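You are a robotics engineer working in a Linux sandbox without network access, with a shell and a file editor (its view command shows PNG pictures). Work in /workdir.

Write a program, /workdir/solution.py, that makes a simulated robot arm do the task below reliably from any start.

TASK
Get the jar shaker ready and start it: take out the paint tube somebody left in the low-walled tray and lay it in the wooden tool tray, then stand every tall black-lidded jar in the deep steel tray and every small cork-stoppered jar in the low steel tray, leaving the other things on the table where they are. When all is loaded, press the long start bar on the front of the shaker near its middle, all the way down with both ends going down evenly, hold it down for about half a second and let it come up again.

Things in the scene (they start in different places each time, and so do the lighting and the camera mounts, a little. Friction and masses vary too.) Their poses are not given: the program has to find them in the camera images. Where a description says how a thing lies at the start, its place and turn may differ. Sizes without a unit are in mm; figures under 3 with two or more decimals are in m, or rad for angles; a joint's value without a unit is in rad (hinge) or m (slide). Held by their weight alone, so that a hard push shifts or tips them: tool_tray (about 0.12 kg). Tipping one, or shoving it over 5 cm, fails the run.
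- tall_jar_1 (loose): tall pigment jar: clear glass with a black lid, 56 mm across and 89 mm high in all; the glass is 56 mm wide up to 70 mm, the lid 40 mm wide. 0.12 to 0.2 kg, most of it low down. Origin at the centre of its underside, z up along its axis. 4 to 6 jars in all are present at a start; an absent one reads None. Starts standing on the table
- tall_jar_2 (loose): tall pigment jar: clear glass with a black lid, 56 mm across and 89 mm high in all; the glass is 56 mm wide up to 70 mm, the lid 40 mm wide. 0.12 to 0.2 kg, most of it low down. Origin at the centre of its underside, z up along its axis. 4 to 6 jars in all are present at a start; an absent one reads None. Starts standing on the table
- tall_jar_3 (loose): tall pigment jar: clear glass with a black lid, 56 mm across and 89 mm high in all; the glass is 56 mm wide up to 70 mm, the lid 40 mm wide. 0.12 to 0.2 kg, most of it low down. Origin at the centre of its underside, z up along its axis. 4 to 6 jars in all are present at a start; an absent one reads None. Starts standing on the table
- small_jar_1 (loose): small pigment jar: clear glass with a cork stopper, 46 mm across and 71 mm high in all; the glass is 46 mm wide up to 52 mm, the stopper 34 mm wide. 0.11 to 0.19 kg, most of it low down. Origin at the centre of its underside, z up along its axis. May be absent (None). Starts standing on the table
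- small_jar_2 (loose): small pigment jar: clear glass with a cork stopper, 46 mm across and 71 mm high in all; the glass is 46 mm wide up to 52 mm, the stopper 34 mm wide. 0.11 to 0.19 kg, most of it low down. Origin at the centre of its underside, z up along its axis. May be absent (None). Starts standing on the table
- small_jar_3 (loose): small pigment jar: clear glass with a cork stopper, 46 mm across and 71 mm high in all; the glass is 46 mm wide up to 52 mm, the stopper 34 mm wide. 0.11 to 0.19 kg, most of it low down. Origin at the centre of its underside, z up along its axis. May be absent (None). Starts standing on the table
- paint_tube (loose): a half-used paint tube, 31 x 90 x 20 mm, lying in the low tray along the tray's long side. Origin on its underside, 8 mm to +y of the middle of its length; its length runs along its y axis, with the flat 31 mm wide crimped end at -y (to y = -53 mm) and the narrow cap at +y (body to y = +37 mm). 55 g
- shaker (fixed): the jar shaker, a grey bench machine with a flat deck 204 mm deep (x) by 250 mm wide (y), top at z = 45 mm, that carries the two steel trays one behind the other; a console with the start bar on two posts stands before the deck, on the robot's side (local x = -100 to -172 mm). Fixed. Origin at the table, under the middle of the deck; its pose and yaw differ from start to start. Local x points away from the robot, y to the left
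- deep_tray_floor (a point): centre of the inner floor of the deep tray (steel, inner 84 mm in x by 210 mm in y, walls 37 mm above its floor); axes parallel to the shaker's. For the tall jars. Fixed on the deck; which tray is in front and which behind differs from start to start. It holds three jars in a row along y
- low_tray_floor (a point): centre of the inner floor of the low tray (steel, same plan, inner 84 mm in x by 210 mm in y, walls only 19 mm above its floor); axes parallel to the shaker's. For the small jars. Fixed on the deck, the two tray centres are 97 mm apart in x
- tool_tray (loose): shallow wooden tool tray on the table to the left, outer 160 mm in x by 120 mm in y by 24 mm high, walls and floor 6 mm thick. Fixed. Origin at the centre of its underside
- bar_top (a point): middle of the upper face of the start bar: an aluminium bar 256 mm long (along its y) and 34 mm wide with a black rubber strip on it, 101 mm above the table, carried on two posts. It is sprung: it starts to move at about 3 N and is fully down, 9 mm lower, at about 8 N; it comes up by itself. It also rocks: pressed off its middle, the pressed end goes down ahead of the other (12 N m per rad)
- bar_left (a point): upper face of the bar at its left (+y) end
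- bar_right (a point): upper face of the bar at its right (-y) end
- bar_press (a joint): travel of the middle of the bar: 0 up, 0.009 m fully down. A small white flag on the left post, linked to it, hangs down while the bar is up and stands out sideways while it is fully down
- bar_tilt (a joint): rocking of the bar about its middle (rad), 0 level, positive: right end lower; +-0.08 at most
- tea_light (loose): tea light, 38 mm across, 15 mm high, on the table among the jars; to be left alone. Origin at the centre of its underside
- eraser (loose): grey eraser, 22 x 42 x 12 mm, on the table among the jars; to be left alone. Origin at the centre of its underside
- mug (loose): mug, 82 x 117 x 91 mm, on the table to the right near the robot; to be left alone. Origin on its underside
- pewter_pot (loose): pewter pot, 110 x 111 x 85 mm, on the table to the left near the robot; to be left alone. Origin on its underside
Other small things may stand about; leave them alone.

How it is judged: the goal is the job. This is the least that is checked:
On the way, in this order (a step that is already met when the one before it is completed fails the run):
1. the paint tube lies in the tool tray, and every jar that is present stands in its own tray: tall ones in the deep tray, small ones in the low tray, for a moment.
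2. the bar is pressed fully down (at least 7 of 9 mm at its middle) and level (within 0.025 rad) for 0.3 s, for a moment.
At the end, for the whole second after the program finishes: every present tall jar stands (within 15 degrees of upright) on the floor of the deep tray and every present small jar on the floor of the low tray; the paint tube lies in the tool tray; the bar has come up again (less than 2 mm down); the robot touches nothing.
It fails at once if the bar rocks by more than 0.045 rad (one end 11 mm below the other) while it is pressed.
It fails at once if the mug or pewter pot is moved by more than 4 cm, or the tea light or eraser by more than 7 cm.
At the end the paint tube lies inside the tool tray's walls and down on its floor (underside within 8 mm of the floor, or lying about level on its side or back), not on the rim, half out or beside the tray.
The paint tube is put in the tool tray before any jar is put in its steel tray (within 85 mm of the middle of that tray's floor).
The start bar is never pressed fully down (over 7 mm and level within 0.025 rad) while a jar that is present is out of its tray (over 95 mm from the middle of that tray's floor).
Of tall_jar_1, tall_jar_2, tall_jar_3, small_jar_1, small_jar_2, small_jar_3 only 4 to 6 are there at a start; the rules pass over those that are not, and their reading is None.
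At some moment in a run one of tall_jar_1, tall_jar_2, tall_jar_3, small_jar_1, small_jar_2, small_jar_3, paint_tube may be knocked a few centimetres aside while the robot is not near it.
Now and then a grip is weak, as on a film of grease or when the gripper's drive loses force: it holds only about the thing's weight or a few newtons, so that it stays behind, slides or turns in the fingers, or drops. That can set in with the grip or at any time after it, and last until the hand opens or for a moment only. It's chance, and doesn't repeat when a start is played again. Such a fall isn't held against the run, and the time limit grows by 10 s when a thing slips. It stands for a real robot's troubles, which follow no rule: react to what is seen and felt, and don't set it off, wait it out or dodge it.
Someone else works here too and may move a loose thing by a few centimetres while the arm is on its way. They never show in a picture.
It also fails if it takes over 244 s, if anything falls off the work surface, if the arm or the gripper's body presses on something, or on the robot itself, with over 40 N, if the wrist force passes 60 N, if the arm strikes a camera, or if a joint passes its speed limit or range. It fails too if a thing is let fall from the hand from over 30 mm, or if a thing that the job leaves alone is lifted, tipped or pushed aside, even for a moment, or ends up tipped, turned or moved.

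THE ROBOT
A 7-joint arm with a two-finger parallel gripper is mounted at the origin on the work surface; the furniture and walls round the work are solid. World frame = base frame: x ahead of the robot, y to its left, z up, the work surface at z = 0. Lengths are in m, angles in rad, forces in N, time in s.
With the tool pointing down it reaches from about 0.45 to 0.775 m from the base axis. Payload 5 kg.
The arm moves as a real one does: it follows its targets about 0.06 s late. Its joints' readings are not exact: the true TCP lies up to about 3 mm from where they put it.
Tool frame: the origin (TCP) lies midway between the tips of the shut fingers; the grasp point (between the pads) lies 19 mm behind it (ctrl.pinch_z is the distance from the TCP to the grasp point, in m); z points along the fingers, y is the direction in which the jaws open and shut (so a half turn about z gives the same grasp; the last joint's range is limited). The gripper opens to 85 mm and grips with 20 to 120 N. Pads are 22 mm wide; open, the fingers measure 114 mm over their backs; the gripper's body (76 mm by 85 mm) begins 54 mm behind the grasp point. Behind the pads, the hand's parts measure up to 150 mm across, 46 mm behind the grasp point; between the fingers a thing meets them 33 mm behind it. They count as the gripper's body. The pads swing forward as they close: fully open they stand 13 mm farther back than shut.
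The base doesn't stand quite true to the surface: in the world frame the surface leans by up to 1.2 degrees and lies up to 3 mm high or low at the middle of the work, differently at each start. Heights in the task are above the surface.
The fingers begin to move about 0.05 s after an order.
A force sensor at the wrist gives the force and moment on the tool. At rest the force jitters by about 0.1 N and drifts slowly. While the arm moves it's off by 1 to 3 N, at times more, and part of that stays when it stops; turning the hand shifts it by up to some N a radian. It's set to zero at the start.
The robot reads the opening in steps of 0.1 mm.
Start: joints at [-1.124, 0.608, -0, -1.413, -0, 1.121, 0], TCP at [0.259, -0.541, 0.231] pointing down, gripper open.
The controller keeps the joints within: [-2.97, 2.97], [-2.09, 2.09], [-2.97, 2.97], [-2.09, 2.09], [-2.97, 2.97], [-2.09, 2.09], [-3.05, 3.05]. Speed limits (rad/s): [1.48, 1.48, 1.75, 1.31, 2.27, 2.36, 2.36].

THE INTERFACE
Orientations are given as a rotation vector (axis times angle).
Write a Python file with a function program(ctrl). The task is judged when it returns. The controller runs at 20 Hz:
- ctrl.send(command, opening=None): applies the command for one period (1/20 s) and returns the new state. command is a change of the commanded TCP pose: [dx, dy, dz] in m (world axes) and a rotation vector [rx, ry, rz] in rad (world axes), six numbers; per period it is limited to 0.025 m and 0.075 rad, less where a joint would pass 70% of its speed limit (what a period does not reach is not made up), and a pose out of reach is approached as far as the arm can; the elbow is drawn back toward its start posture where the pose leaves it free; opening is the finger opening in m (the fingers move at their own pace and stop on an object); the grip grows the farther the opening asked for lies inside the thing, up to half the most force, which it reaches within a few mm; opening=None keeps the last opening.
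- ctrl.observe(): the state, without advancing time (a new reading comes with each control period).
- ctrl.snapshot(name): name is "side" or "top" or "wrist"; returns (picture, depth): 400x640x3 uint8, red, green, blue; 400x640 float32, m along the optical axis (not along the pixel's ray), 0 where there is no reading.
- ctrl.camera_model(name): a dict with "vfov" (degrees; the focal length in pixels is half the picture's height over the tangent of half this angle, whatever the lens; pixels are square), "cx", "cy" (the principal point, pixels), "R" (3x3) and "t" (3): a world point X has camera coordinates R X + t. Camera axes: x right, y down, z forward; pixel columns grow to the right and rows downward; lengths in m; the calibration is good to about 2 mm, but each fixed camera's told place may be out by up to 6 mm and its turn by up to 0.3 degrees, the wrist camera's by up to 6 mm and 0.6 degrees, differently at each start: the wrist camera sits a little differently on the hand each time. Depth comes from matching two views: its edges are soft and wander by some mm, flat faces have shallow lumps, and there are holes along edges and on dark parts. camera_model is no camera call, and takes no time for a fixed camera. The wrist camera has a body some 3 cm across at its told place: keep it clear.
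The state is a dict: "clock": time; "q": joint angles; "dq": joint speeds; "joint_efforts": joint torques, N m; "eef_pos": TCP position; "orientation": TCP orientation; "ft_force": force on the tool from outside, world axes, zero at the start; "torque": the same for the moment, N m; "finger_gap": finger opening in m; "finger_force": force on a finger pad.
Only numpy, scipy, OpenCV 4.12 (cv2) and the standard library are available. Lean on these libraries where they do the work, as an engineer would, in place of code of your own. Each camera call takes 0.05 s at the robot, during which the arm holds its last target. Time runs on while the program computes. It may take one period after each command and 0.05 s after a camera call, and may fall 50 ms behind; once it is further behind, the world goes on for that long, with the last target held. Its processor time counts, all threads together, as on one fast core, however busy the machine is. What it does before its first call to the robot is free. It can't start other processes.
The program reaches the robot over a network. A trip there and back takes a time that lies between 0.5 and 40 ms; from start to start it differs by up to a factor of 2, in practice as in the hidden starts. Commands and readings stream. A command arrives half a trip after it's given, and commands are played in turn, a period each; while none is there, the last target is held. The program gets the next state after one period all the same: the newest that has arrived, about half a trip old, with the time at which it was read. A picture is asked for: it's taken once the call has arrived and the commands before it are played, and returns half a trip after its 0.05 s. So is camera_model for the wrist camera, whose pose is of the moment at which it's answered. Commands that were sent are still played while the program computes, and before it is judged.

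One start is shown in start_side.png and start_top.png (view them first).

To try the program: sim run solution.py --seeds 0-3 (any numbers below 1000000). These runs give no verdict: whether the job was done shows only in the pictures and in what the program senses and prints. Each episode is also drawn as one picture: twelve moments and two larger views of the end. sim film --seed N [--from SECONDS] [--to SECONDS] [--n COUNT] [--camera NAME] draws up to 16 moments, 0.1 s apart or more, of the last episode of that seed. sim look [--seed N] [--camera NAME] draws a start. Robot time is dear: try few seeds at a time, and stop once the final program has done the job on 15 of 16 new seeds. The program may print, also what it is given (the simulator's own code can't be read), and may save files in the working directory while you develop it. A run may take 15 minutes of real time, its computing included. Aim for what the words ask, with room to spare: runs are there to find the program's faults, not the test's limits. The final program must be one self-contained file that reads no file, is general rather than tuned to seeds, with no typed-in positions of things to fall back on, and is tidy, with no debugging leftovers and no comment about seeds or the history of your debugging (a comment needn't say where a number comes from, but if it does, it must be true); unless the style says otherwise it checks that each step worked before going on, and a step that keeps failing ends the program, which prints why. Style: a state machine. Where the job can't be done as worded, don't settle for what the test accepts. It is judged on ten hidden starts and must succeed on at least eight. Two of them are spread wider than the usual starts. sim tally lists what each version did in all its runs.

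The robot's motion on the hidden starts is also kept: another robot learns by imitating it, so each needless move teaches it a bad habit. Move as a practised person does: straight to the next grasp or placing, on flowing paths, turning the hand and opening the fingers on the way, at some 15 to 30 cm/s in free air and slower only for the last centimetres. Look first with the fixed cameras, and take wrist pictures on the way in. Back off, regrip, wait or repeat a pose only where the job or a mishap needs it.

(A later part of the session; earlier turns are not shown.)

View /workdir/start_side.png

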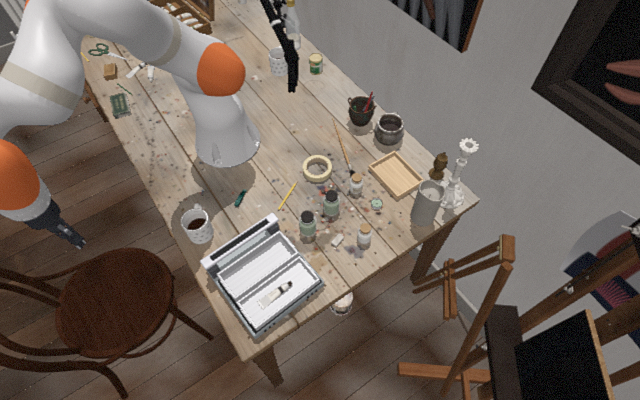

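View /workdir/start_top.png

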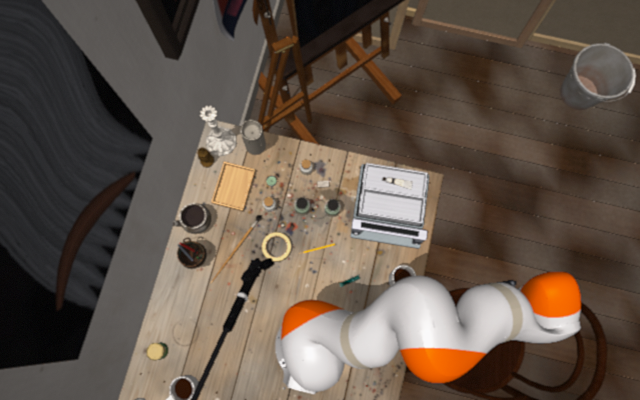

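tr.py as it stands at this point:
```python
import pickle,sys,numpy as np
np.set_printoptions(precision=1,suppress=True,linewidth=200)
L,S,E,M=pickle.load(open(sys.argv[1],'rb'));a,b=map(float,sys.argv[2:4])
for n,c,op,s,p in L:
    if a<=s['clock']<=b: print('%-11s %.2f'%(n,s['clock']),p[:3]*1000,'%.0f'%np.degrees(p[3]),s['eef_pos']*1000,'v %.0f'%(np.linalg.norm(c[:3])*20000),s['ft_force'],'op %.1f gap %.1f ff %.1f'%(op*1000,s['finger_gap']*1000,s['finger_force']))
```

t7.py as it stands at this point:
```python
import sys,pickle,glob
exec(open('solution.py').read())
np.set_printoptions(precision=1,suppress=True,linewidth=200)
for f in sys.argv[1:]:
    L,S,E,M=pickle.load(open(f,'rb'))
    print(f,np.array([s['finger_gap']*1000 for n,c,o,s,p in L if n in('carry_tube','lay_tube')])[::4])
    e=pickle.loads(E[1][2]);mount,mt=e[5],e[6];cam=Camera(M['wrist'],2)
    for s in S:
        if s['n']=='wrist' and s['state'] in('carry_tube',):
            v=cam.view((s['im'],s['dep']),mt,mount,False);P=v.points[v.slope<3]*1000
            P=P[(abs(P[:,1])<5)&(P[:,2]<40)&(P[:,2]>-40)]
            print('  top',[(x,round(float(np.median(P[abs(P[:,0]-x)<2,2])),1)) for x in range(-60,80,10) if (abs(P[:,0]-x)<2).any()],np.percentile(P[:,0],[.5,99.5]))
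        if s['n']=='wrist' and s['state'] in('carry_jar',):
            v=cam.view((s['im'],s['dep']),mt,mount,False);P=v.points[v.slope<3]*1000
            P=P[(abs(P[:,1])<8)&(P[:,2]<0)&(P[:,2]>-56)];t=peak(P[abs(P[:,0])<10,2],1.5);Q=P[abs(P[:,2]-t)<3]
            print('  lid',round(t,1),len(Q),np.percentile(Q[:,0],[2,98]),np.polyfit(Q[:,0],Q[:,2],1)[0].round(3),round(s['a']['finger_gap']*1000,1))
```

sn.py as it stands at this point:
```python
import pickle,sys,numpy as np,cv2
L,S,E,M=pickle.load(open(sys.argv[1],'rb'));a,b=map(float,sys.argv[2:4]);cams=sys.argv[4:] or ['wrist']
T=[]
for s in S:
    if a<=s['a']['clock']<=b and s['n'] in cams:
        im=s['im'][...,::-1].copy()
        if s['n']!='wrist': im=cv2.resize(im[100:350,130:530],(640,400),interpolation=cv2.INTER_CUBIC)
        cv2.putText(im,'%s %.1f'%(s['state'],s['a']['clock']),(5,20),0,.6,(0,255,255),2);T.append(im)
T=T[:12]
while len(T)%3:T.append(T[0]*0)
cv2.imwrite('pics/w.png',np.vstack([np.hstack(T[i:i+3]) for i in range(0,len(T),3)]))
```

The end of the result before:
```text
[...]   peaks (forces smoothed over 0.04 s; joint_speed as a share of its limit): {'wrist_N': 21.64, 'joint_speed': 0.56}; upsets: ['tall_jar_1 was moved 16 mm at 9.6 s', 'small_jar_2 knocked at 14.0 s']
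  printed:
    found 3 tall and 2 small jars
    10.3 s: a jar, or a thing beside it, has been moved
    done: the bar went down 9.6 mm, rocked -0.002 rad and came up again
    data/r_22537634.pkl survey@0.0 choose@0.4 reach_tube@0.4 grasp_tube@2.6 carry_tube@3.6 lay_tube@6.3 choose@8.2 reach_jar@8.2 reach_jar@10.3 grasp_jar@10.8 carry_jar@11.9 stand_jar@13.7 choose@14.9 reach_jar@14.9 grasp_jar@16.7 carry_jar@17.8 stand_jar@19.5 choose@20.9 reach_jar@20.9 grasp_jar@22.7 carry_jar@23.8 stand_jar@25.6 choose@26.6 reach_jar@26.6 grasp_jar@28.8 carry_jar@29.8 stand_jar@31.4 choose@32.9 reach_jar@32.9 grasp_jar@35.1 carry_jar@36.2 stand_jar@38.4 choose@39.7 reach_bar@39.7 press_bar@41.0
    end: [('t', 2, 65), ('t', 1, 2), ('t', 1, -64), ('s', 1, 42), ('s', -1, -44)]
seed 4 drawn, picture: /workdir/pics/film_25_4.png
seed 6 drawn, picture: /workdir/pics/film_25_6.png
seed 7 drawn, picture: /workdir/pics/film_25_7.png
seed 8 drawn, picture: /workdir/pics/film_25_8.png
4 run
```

```bash
cd /workdir; python3 tr.py data/r_22536532.pkl 45.1 46.7 | cut -c1-100; python3 t7.py data/r_22539448.pkl data/r_22537634.pkl | grep -v lid; python3 tr.py data/r_22539448.pkl 6 13.3 | awk 'NR%4==0'; python3 tr.py data/r_22539448.pkl 25.7 28;  python3 sn.py data/r_22536532.pkl 45 45.6;cp pics/w.png pics/w0.png; python3 sn.py data/r_22539448.pkl 2 10; python3 -c "
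import cv2,numpy as np
cv2.imwrite('pics/w.png',np.vstack([cv2.imread('pics/w0.png'),cv2.imread('pics/w.png')]))"
```

View /workdir/pics/w.png

```text
reach_jar   45.12 [566.4 354.  144.6] 2 [569.3 345.9 146.4] v 272 [ 0.3 -1.5  0.9] op 68.0 gap 68.0 
reach_jar   45.17 [565.  367.4 142.8] 3 [568.  359.4 145.2] v 247 [-1.4  1.5  1.1] op 68.0 gap 68.0 
reach_jar   45.23 [563.8 379.4 140. ] 4 [566.6 372.3 143. ] v 213 [-0.6  1.1  0.3] op 68.0 gap 68.0 
reach_jar   45.27 [562.8 389.3 136.1] 4 [565.3 383.4 139.8] v 180 [ 0.2 -0.1  0.1] op 68.0 gap 68.0 
reach_jar   45.33 [562.  396.7 131.1] 4 [564.3 392.3 135.4] v 147 [-1.7  1.4  0.8] op 68.0 gap 68.0 
reach_jar   45.38 [561.6 401.3 125.4] 4 [563.6 398.6 130.1] v 113 [-0.8  1.7 -1. ] op 68.0 gap 68.0 
reach_jar   45.42 [561.4 403.2 120.1] 4 [563.  402.  124.6] v 82 [-0.7  1.6 -0.9] op 68.0 gap 68.0 f
reach_jar   45.55 [561.3 403.9 116.2] 4 [562.6 403.5 117.2] v 15 [-1.   0.3 -0.5] op 68.0 gap 68.0 f
reach_jar   45.60 [561.3 403.9 117. ] 4 [562.8 403.5 117.7] v 46 [-0.6  0.2 -0.4] op 68.0 gap 68.0 f
reach_jar   45.65 [561.2 404.  119.2] 4 [562.8 403.5 119.2] v 76 [-0.5  0.3 -1. ] op 68.0 gap 68.0 f
reach_jar   45.70 [561.1 404.3 123. ] 5 [562.8 403.6 122.1] v 103 [-0.8  0.5 -0.5] op 68.0 gap 68.0 
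reach_jar   45.75 [561.  404.5 128.2] 6 [562.7 403.9 126.5] v 127 [-1.1  0.8 -0.4] op 68.0 gap 68.0 
reach_jar   45.80 [560.8 404.9 134.5] 8 [562.7 404.1 132.2] v 151 [-1.5 -0.5  0.4] op 68.0 gap 68.0 
reach_jar   45.85 [560.6 405.3 142. ] 10 [562.6 404.6 139.1] v 151 [-1.1 -0.2 -1.2] op 68.0 gap 68.0
reach_jar   45.90 [560.3 405.8 149.5] 13 [562.5 405.  146.6] v 127 [-0.6  1.3  0.6] op 68.0 gap 68.0
reach_jar   45.95 [560.1 406.2 155.9] 15 [562.4 405.5 153.7] v 103 [-0.9  0.2  0.9] op 68.0 gap 68.0
reach_jar   46.00 [560.  406.5 161. ] 16 [562.3 405.9 159.6] v 74 [-1.5  1.1  0.8] op 68.0 gap 68.0 
reach_jar   46.12 [559.8 406.7 165.6] 16 [562.4 406.3 166.4] v 13 [-1.1  0.1  1.1] op 68.0 gap 68.0 
reach_jar   46.17 [559.8 406.8 165. ] 16 [562.3 406.3 166. ] v 38 [-1.  -0.3  0.5] op 68.0 gap 68.0 
reach_jar   46.23 [559.7 407.2 163.1] 16 [562.2 406.5 164.7] v 54 [-0.2 -0.6  0.6] op 68.0 gap 68.0 
reach_jar   46.35 [559.5 407.6 160.1] 16 [561.7 407.  160.9] v 11 [-1.2 -0.  -0.5] op 68.0 gap 68.0 
reach_jar   46.40 [559.5 407.6 160.6] 16 [561.7 407.  161.1] v 6 [-0.9 -0.3 -0. ] op 68.0 gap 68.0 f
reach_jar   46.52 [559.3 407.5 160.5] 16 [561.5 407.  161.3] v 4 [-1.1 -0.5 -0.2] op 68.0 gap 68.0 f
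reach_jar   46.58 [559.3 407.6 160.7] 16 [561.5 407.  161.4] v 5 [-1.  -0.3  0. ] op 68.0 gap 68.0 f
data/r_22539448.pkl [21.7 21.7 21.7 21.7 21.7 21.7 21.7 21.7 21.7 21.7 21.7 21.7 21.7 21.7 21.7 21.7 21.7 21.7 21.7 21.7 21.7 21.7 21.7 23.1 23.1 23.1 23.1]
  top [(-30, -16.3), (-20, -16.2), (-10, -15.4), (0, -12.8), (10, -11.0), (20, -7.9), (30, -4.2), (40, -0.4), (50, 1.6)] [-34.7  55.5]
data/r_22537634.pkl [21.7 21.7 21.7 20.  20.  20.  20.  20.  20.  20.  20.  20.  20.  20.  20.  20.  20.  21.4 21.4 21.4 21.4 21.4]
  top [(-40, -8.2), (-30, -11.3), (-20, -11.8), (-10, -11.8), (0, -9.9), (10, -7.9), (20, -5.6), (30, -2.1), (40, 1.2), (50, 3.9), (60, 5.0)] [-41.   59.9]
lay_tube    6.25 [496.5 349.2  91.3] 20 [495.4 347.7  96.3] v 36 [-0.9  0.6  0.3] op 0.0 gap 21.7 ff 58.6
lay_tube    6.45 [497.8 349.3  83.5] 31 [496.8 347.8  89.4] v 29 [-0.   0.7 -0.4] op 0.0 gap 21.7 ff 58.6
lay_tube    6.65 [499.5 349.3  78.7] 46 [498.6 347.9  84.4] v 23 [0.4 0.1 0.7] op 0.0 gap 21.7 ff 58.6
lay_tube    6.85 [501.2 349.4  74.9] 61 [500.4 348.   80.6] v 20 [-0.2 -1.2 -0.3] op 0.0 gap 21.7 ff 58.6
lay_tube    7.05 [502.9 349.4  71.5] 76 [502.1 348.1  77.2] v 19 [-2.3  0.6  0.4] op 0.0 gap 21.7 ff 58.6
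lay_tube    7.25 [504.7 349.5  68.4] 91 [503.9 348.2  74. ] v 18 [-0.9 -0.7 -0.1] op 0.0 gap 21.7 ff 58.6
lay_tube    7.45 [506.4 349.5  65.3] 106 [505.6 348.3  70.9] v 18 [-0.8 -0.6 -1.1] op 0.0 gap 21.7 ff 58.6
lay_tube    7.65 [508.1 349.5  62.1] 121 [507.4 348.4  67.8] v 18 [ 0.2  0.5 -1.4] op 0.0 gap 21.7 ff 58.6
lay_tube    7.85 [509.9 349.6  58.8] 136 [509.2 348.5  64.5] v 19 [ 0.3  0.  -1. ] op 0.0 gap 21.7 ff 58.6
lay_tube    8.05 [511.6 349.6  55.2] 151 [510.9 348.6  61. ] v 21 [-1.2 -0.2  0.1] op 0.0 gap 21.7 ff 58.6
lay_tube    8.25 [513.3 349.7  50.9] 166 [512.7 348.7  56.8] v 27 [-0.5 -1.5 -0.5] op 23.0 gap 21.7 ff 58.6
lay_tube    8.45 [515.1 349.7  43.1] 181 [514.5 349.   49.6] v 142 [0.  0.3 2.2] op 23.0 gap 23.1 ff 26.2
lay_tube    8.65 [515.2 349.7  16.7] 182 [514.8 349.2  24.1] v 61 [ 0.4 -0.  -2.1] op 23.0 gap 23.1 ff 26.2
lay_tube    8.85 [515.2 349.7  11.4] 182 [514.9 349.4  16.9] v 8 [-0.1 -0.3 -0.7] op 23.0 gap 23.1 ff 26.2
lay_tube    9.05 [515.2 349.7   9.8] 182 [515.  349.5  15.4] v 8 [-1.8 -1.5  8.5] op 23.0 gap 23.1 ff 27.2
reach_jar   9.32 [515.2 349.7  11.4] 182 [514.9 349.4  16.3] v 43 [-0.3 -0.6 -1.2] op 35.1 gap 35.1 ff 0.0
reach_jar   9.52 [515.2 349.7  31.6] 182 [514.7 349.   33.9] v 188 [-0.7 -0.5 -1.6] op 35.1 gap 35.1 ff 0.0
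reach_jar   9.72 [522.6 332.6  63.8] 179 [520.7 334.8  66.4] v 221 [-0.3  0.7  0.8] op 68.0 gap 53.2 ff 0.0
reach_jar   9.92 [534.7 304.6  78.4] 162 [533.3 305.3  82.5] v 115 [ 0.6 -2.2  0.3] op 68.0 gap 68.0 ff 0.0
reach_jar   10.12 [542.4 287.   84.8] 145 [541.  287.   88.9] v 88 [ 0.6 -0.7 -1. ] op 68.0 gap 68.0 ff 0.0
reach_jar   10.32 [548.7 272.5  89.1] 128 [547.3 272.2  93.2] v 73 [-1.2  0.2 -1.2] op 68.0 gap 68.0 ff 0.0
reach_jar   10.52 [554.2 259.7  92.8] 112 [552.9 259.3  96.8] v 68 [-0.9 -1.   0.5] op 68.0 gap 68.0 ff 0.0
reach_jar   10.72 [559.3 247.9  96.3] 96 [558.  247.3 100.1] v 65 [-2.7  0.8  0.6] op 68.0 gap 68.0 ff 0.0
reach_jar   10.92 [564.2 236.6  99.5] 80 [562.9 235.9 103.2] v 63 [-0.5  0.3 -0.7] op 68.0 gap 68.0 ff 0.0
reach_jar   11.12 [568.9 225.6 102.7] 64 [567.6 224.9 106.2] v 61 [-1.   1.5 -1.8] op 68.0 gap 68.0 ff 0.0
reach_jar   11.32 [573.6 214.9 105.8] 47 [572.2 214.1 109.2] v 60 [-0.3 -0.9  0.1] op 68.0 gap 68.0 ff 0.0
reach_jar   11.52 [578.3 204.2 108.9] 31 [576.9 203.3 112.2] v 61 [-1.3  0.  -0.4] op 68.0 gap 68.0 ff 0.0
reach_jar   11.72 [582.9 193.3 112. ] 15 [581.5 192.5 115.2] v 62 [-1.5 -0.5  0.6] op 68.0 gap 68.0 ff 0.0
reach_jar   11.92 [587.8 182.3 115.2] -1 [586.3 181.4 118.2] v 65 [0.1 0.3 0.8] op 68.0 gap 68.0 ff 0.0
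reach_jar   12.12 [592.8 170.7 118.6] -17 [591.3 169.8 121.4] v 68 [0.  1.1 0.7] op 68.0 gap 68.0 ff 0.0
reach_jar   12.32 [598.1 158.3 122.1] -34 [596.6 157.4 124.8] v 73 [ 0.1  0.4 -0.4] op 68.0 gap 68.0 ff 0.0
reach_jar   12.52 [604.  144.7 126. ] -50 [602.3 144.  128.5] v 84 [-0.8 -0.7 -0.6] op 68.0 gap 68.0 ff 0.0
reach_jar   12.72 [610.9 128.7 130. ] -67 [609.1 128.3 132.2] v 103 [-0.9  1.  -0. ] op 68.0 gap 68.0 ff 0.0
reach_jar   12.92 [620.5 106.8 133.3] -84 [618.3 107.1 135.4] v 176 [-2.2  2.4  1.4] op 68.0 gap 68.0 ff 0.0
reach_jar   13.12 [632.8  78.3 125.3] -94 [631.   78.1 129.2] v 115 [ 0.3 -2.8  2. ] op 68.0 gap 68.0 ff 0.0
grasp_jar   25.71 [601.6 192.9  27. ] -94 [601.1 192.3  30.4] v 0 [ 0.3 -0.2 -0.9] op 0.0 gap 68.0 ff 0.0
grasp_jar   25.82 [601.6 192.9  27. ] -94 [601.2 192.3  30.2] v 20 [-0.  -0.2 -0.8] op 0.0 gap 54.9 ff 0.0
grasp_jar   25.88 [601.6 192.9  28. ] -94 [601.2 192.3  30.8] v 20 [ 0.1  0.2 -0.7] op 0.0 gap 47.4 ff 0.0
grasp_jar   25.93 [601.6 192.9  29. ] -94 [601.3 192.3  31.9] v 20 [-0.6 -0.2 -2.3] op 0.0 gap 43.4 ff 61.0
grasp_jar   25.98 [601.6 192.9  30. ] -94 [601.3 192.3  32.8] v 20 [-0.1  0.2 -1.8] op 0.0 gap 43.4 ff 61.0
carry_jar   26.02 [601.6 192.9  31. ] -94 [601.2 192.2  33.8] v 38 [ 0.2  0.2 -2.5] op 0.0 gap 43.4 ff 61.0
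carry_jar   26.07 [601.5 192.7  32.9] -94 [601.1 192.   35.4] v 72 [-0.1 -0.1 -3.1] op 0.0 gap 43.4 ff 61.0
carry_jar   26.12 [601.4 192.2  36.4] -94 [600.9 191.6  38.2] v 106 [ 0.3  0.  -3.5] op 0.0 gap 43.4 ff 61.0
carry_jar   26.18 [601.  190.5  41.5] -94 [600.5 190.4  42.5] v 142 [ 0.7  0.5 -3.2] op 0.0 gap 44.5 ff 25.0
carry_jar   26.23 [600.1 187.   47.6] -94 [599.8 187.6  48.1] v 176 [ 0.2  1.3 -2.7] op 0.0 gap 44.9 ff 14.4
carry_jar   26.27 [598.7 181.5  54.3] -94 [598.6 182.9  54.6] v 211 [-0.7  1.2 -1. ] op 0.0 gap 44.3 ff 2.9
carry_jar   26.32 [596.7 174.   61.4] -94 [596.8 176.   61.4] v 246 [-0.7  3.  -0.7] op 0.0 gap 40.3 ff 60.6
carry_jar   26.38 [594.2 164.3  68.6] -94 [594.6 167.2  68.4] v 185 [-1.3 -0.1  0.7] op 0.0 gap 40.3 ff 60.6
carry_jar   26.43 [592.4 157.   73.9] -94 [592.6 158.7  74.3] v 123 [-1.3 -2.1  1. ] op 0.0 gap 40.3 ff 60.6
carry_jar   26.48 [591.1 152.1  77.5] -94 [591.1 152.6  78.6] v 62 [-0.1 -1.8  0.1] op 0.0 gap 40.3 ff 60.6
carry_jar   26.52 [590.5 149.7  79.3] -94 [590.3 149.1  81.1] v 0 [ 0.2 -3.2 -0.1] op 0.0 gap 40.3 ff 60.6
check_load  26.57 [590.5 149.7  79.3] -94 [590.  148.   81.9] v 0 [ 0.5 -0.9 -1.1] op 0.0 gap 40.3 ff 60.6
park_jar    26.68 [590.5 149.7  79.3] -94 [589.8 148.3  81.8] v 15 [ 0.4 -0.2 -1.9] op 0.0 gap 40.3 ff 60.6
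park_jar    26.73 [590.5 149.7  80. ] -94 [589.7 148.3  82.2] v 44 [ 0.3 -0.1 -2.7] op 0.0 gap 40.3 ff 60.6
park_jar    26.78 [590.5 149.7  82.2] -94 [589.6 148.3  83.7] v 71 [-0.3 -0.1 -3. ] op 0.0 gap 40.3 ff 60.6
park_jar    26.83 [590.8 149.7  85.7] -94 [589.8 148.2  86.6] v 63 [-1.6  0.1 -1.5] op 0.0 gap 40.3 ff 60.6
park_jar    26.88 [592.5 149.7  88.4] -94 [591.  148.2  89.6] v 68 [-1.1 -0.8  0.8] op 0.0 gap 40.3 ff 60.6
park_jar    26.93 [595.6 149.7  89.6] -94 [593.7 148.2  91.5] v 95 [-1.4 -0.9 -0.2] op 0.0 gap 40.3 ff 60.6
park_jar    26.98 [600.4 149.7  89.2] -94 [597.9 148.2  91.8] v 124 [-1.9 -0.6 -0.4] op 0.0 gap 40.3 ff 60.6
park_jar    27.03 [606.3 149.7  87.3] -94 [603.3 148.3  90.6] v 146 [-0.9 -0.2 -0.8] op 0.0 gap 40.3 ff 60.6
park_jar    27.08 [612.8 149.7  84. ] -94 [609.6 148.3  88. ] v 123 [ 0.9 -0.5 -0.2] op 0.0 gap 40.3 ff 60.6
park_jar    27.13 [617.5 149.7  80. ] -94 [615.  148.3  84.3] v 100 [ 2.5 -1.6 -0.3] op 0.0 gap 40.3 ff 60.6
park_jar    27.18 [619.9 149.7  75.6] -94 [618.3 148.3  80. ] v 74 [ 2.  -1.7 -2.1] op 0.0 gap 40.3 ff 60.6
park_jar    27.23 [620.5 149.7  72. ] -94 [619.6 148.4  76. ] v 76 [ 2.2 -0.3 -1.8] op 41.6 gap 40.3 ff 60.6
park_jar    27.28 [620.5 149.7  68.2] -94 [619.9 148.5  72.1] v 103 [ 0.8 -0.5 -0.8] op 41.6 gap 41.6 ff 33.6
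park_jar    27.33 [620.5 149.7  63. ] -94 [620.  148.6  67.6] v 121 [ 0.  -0.2 -0.3] op 41.6 gap 41.7 ff 31.7
park_jar    27.38 [620.5 149.7  57. ] -94 [620.  148.7  62. ] v 101 [ 0.6 -0.6 -1.5] op 41.6 gap 41.7 ff 31.7
park_jar    27.43 [620.5 149.7  51.9] -94 [619.9 148.7  56.6] v 74 [ 0.1  0.3 -3.5] op 41.6 gap 41.7 ff 31.7
park_jar    27.48 [620.5 149.7  48.2] -94 [619.9 148.8  52.3] v 48 [-0.7  0.1 -2.6] op 41.6 gap 41.7 ff 31.7
park_jar    27.53 [620.5 149.7  45.8] -94 [619.8 148.8  49.3] v 22 [-0.1  0.  -2.8] op 41.6 gap 41.7 ff 31.7
park_jar    27.58 [620.5 149.7  44.7] -94 [619.8 148.9  47.6] v 10 [ 0.  -0.3 -2.4] op 41.6 gap 41.7 ff 31.7
park_jar    27.63 [620.5 149.7  44.2] -94 [619.9 148.9  46.9] v 8 [-0.2  0.3  0.7] op 41.6 gap 41.7 ff 31.9
park_jar    27.68 [620.5 149.7  44.4] -94 [620.1 149.   46.7] v 12 [-1.3  0.5  7.3] op 55.0 gap 41.7 ff 32.5
park_jar    27.80 [620.5 149.7  44.4] -94 [620.1 148.9  47.1] v 0 [ 0.2 -0.5  0.3] op 55.0 gap 54.2 ff 0.0
reach_jar   27.85 [620.5 149.7  44.4] -94 [620.1 148.9  47.1] v 15 [ 0.2 -0.5 -0.1] op 55.0 gap 54.9 ff 0.0
reach_jar   27.90 [620.5 149.7  45.2] -94 [620.  148.9  47.6] v 46 [ 0.  -0.7 -1. ] op 55.0 gap 55.1 ff 0.0
reach_jar   27.95 [620.5 149.7  47.5] -94 [619.9 148.8  49.2] v 76 [ 0.4 -1.2 -2.4] op 55.0 gap 55.1 ff 0.0
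reach_jar   28.00 [620.5 149.7  51.3] -94 [619.9 148.8  52.4] v 107 [ 0.2 -0.3 -1.9] op 55.0 gap 55.1 ff 0.0
```

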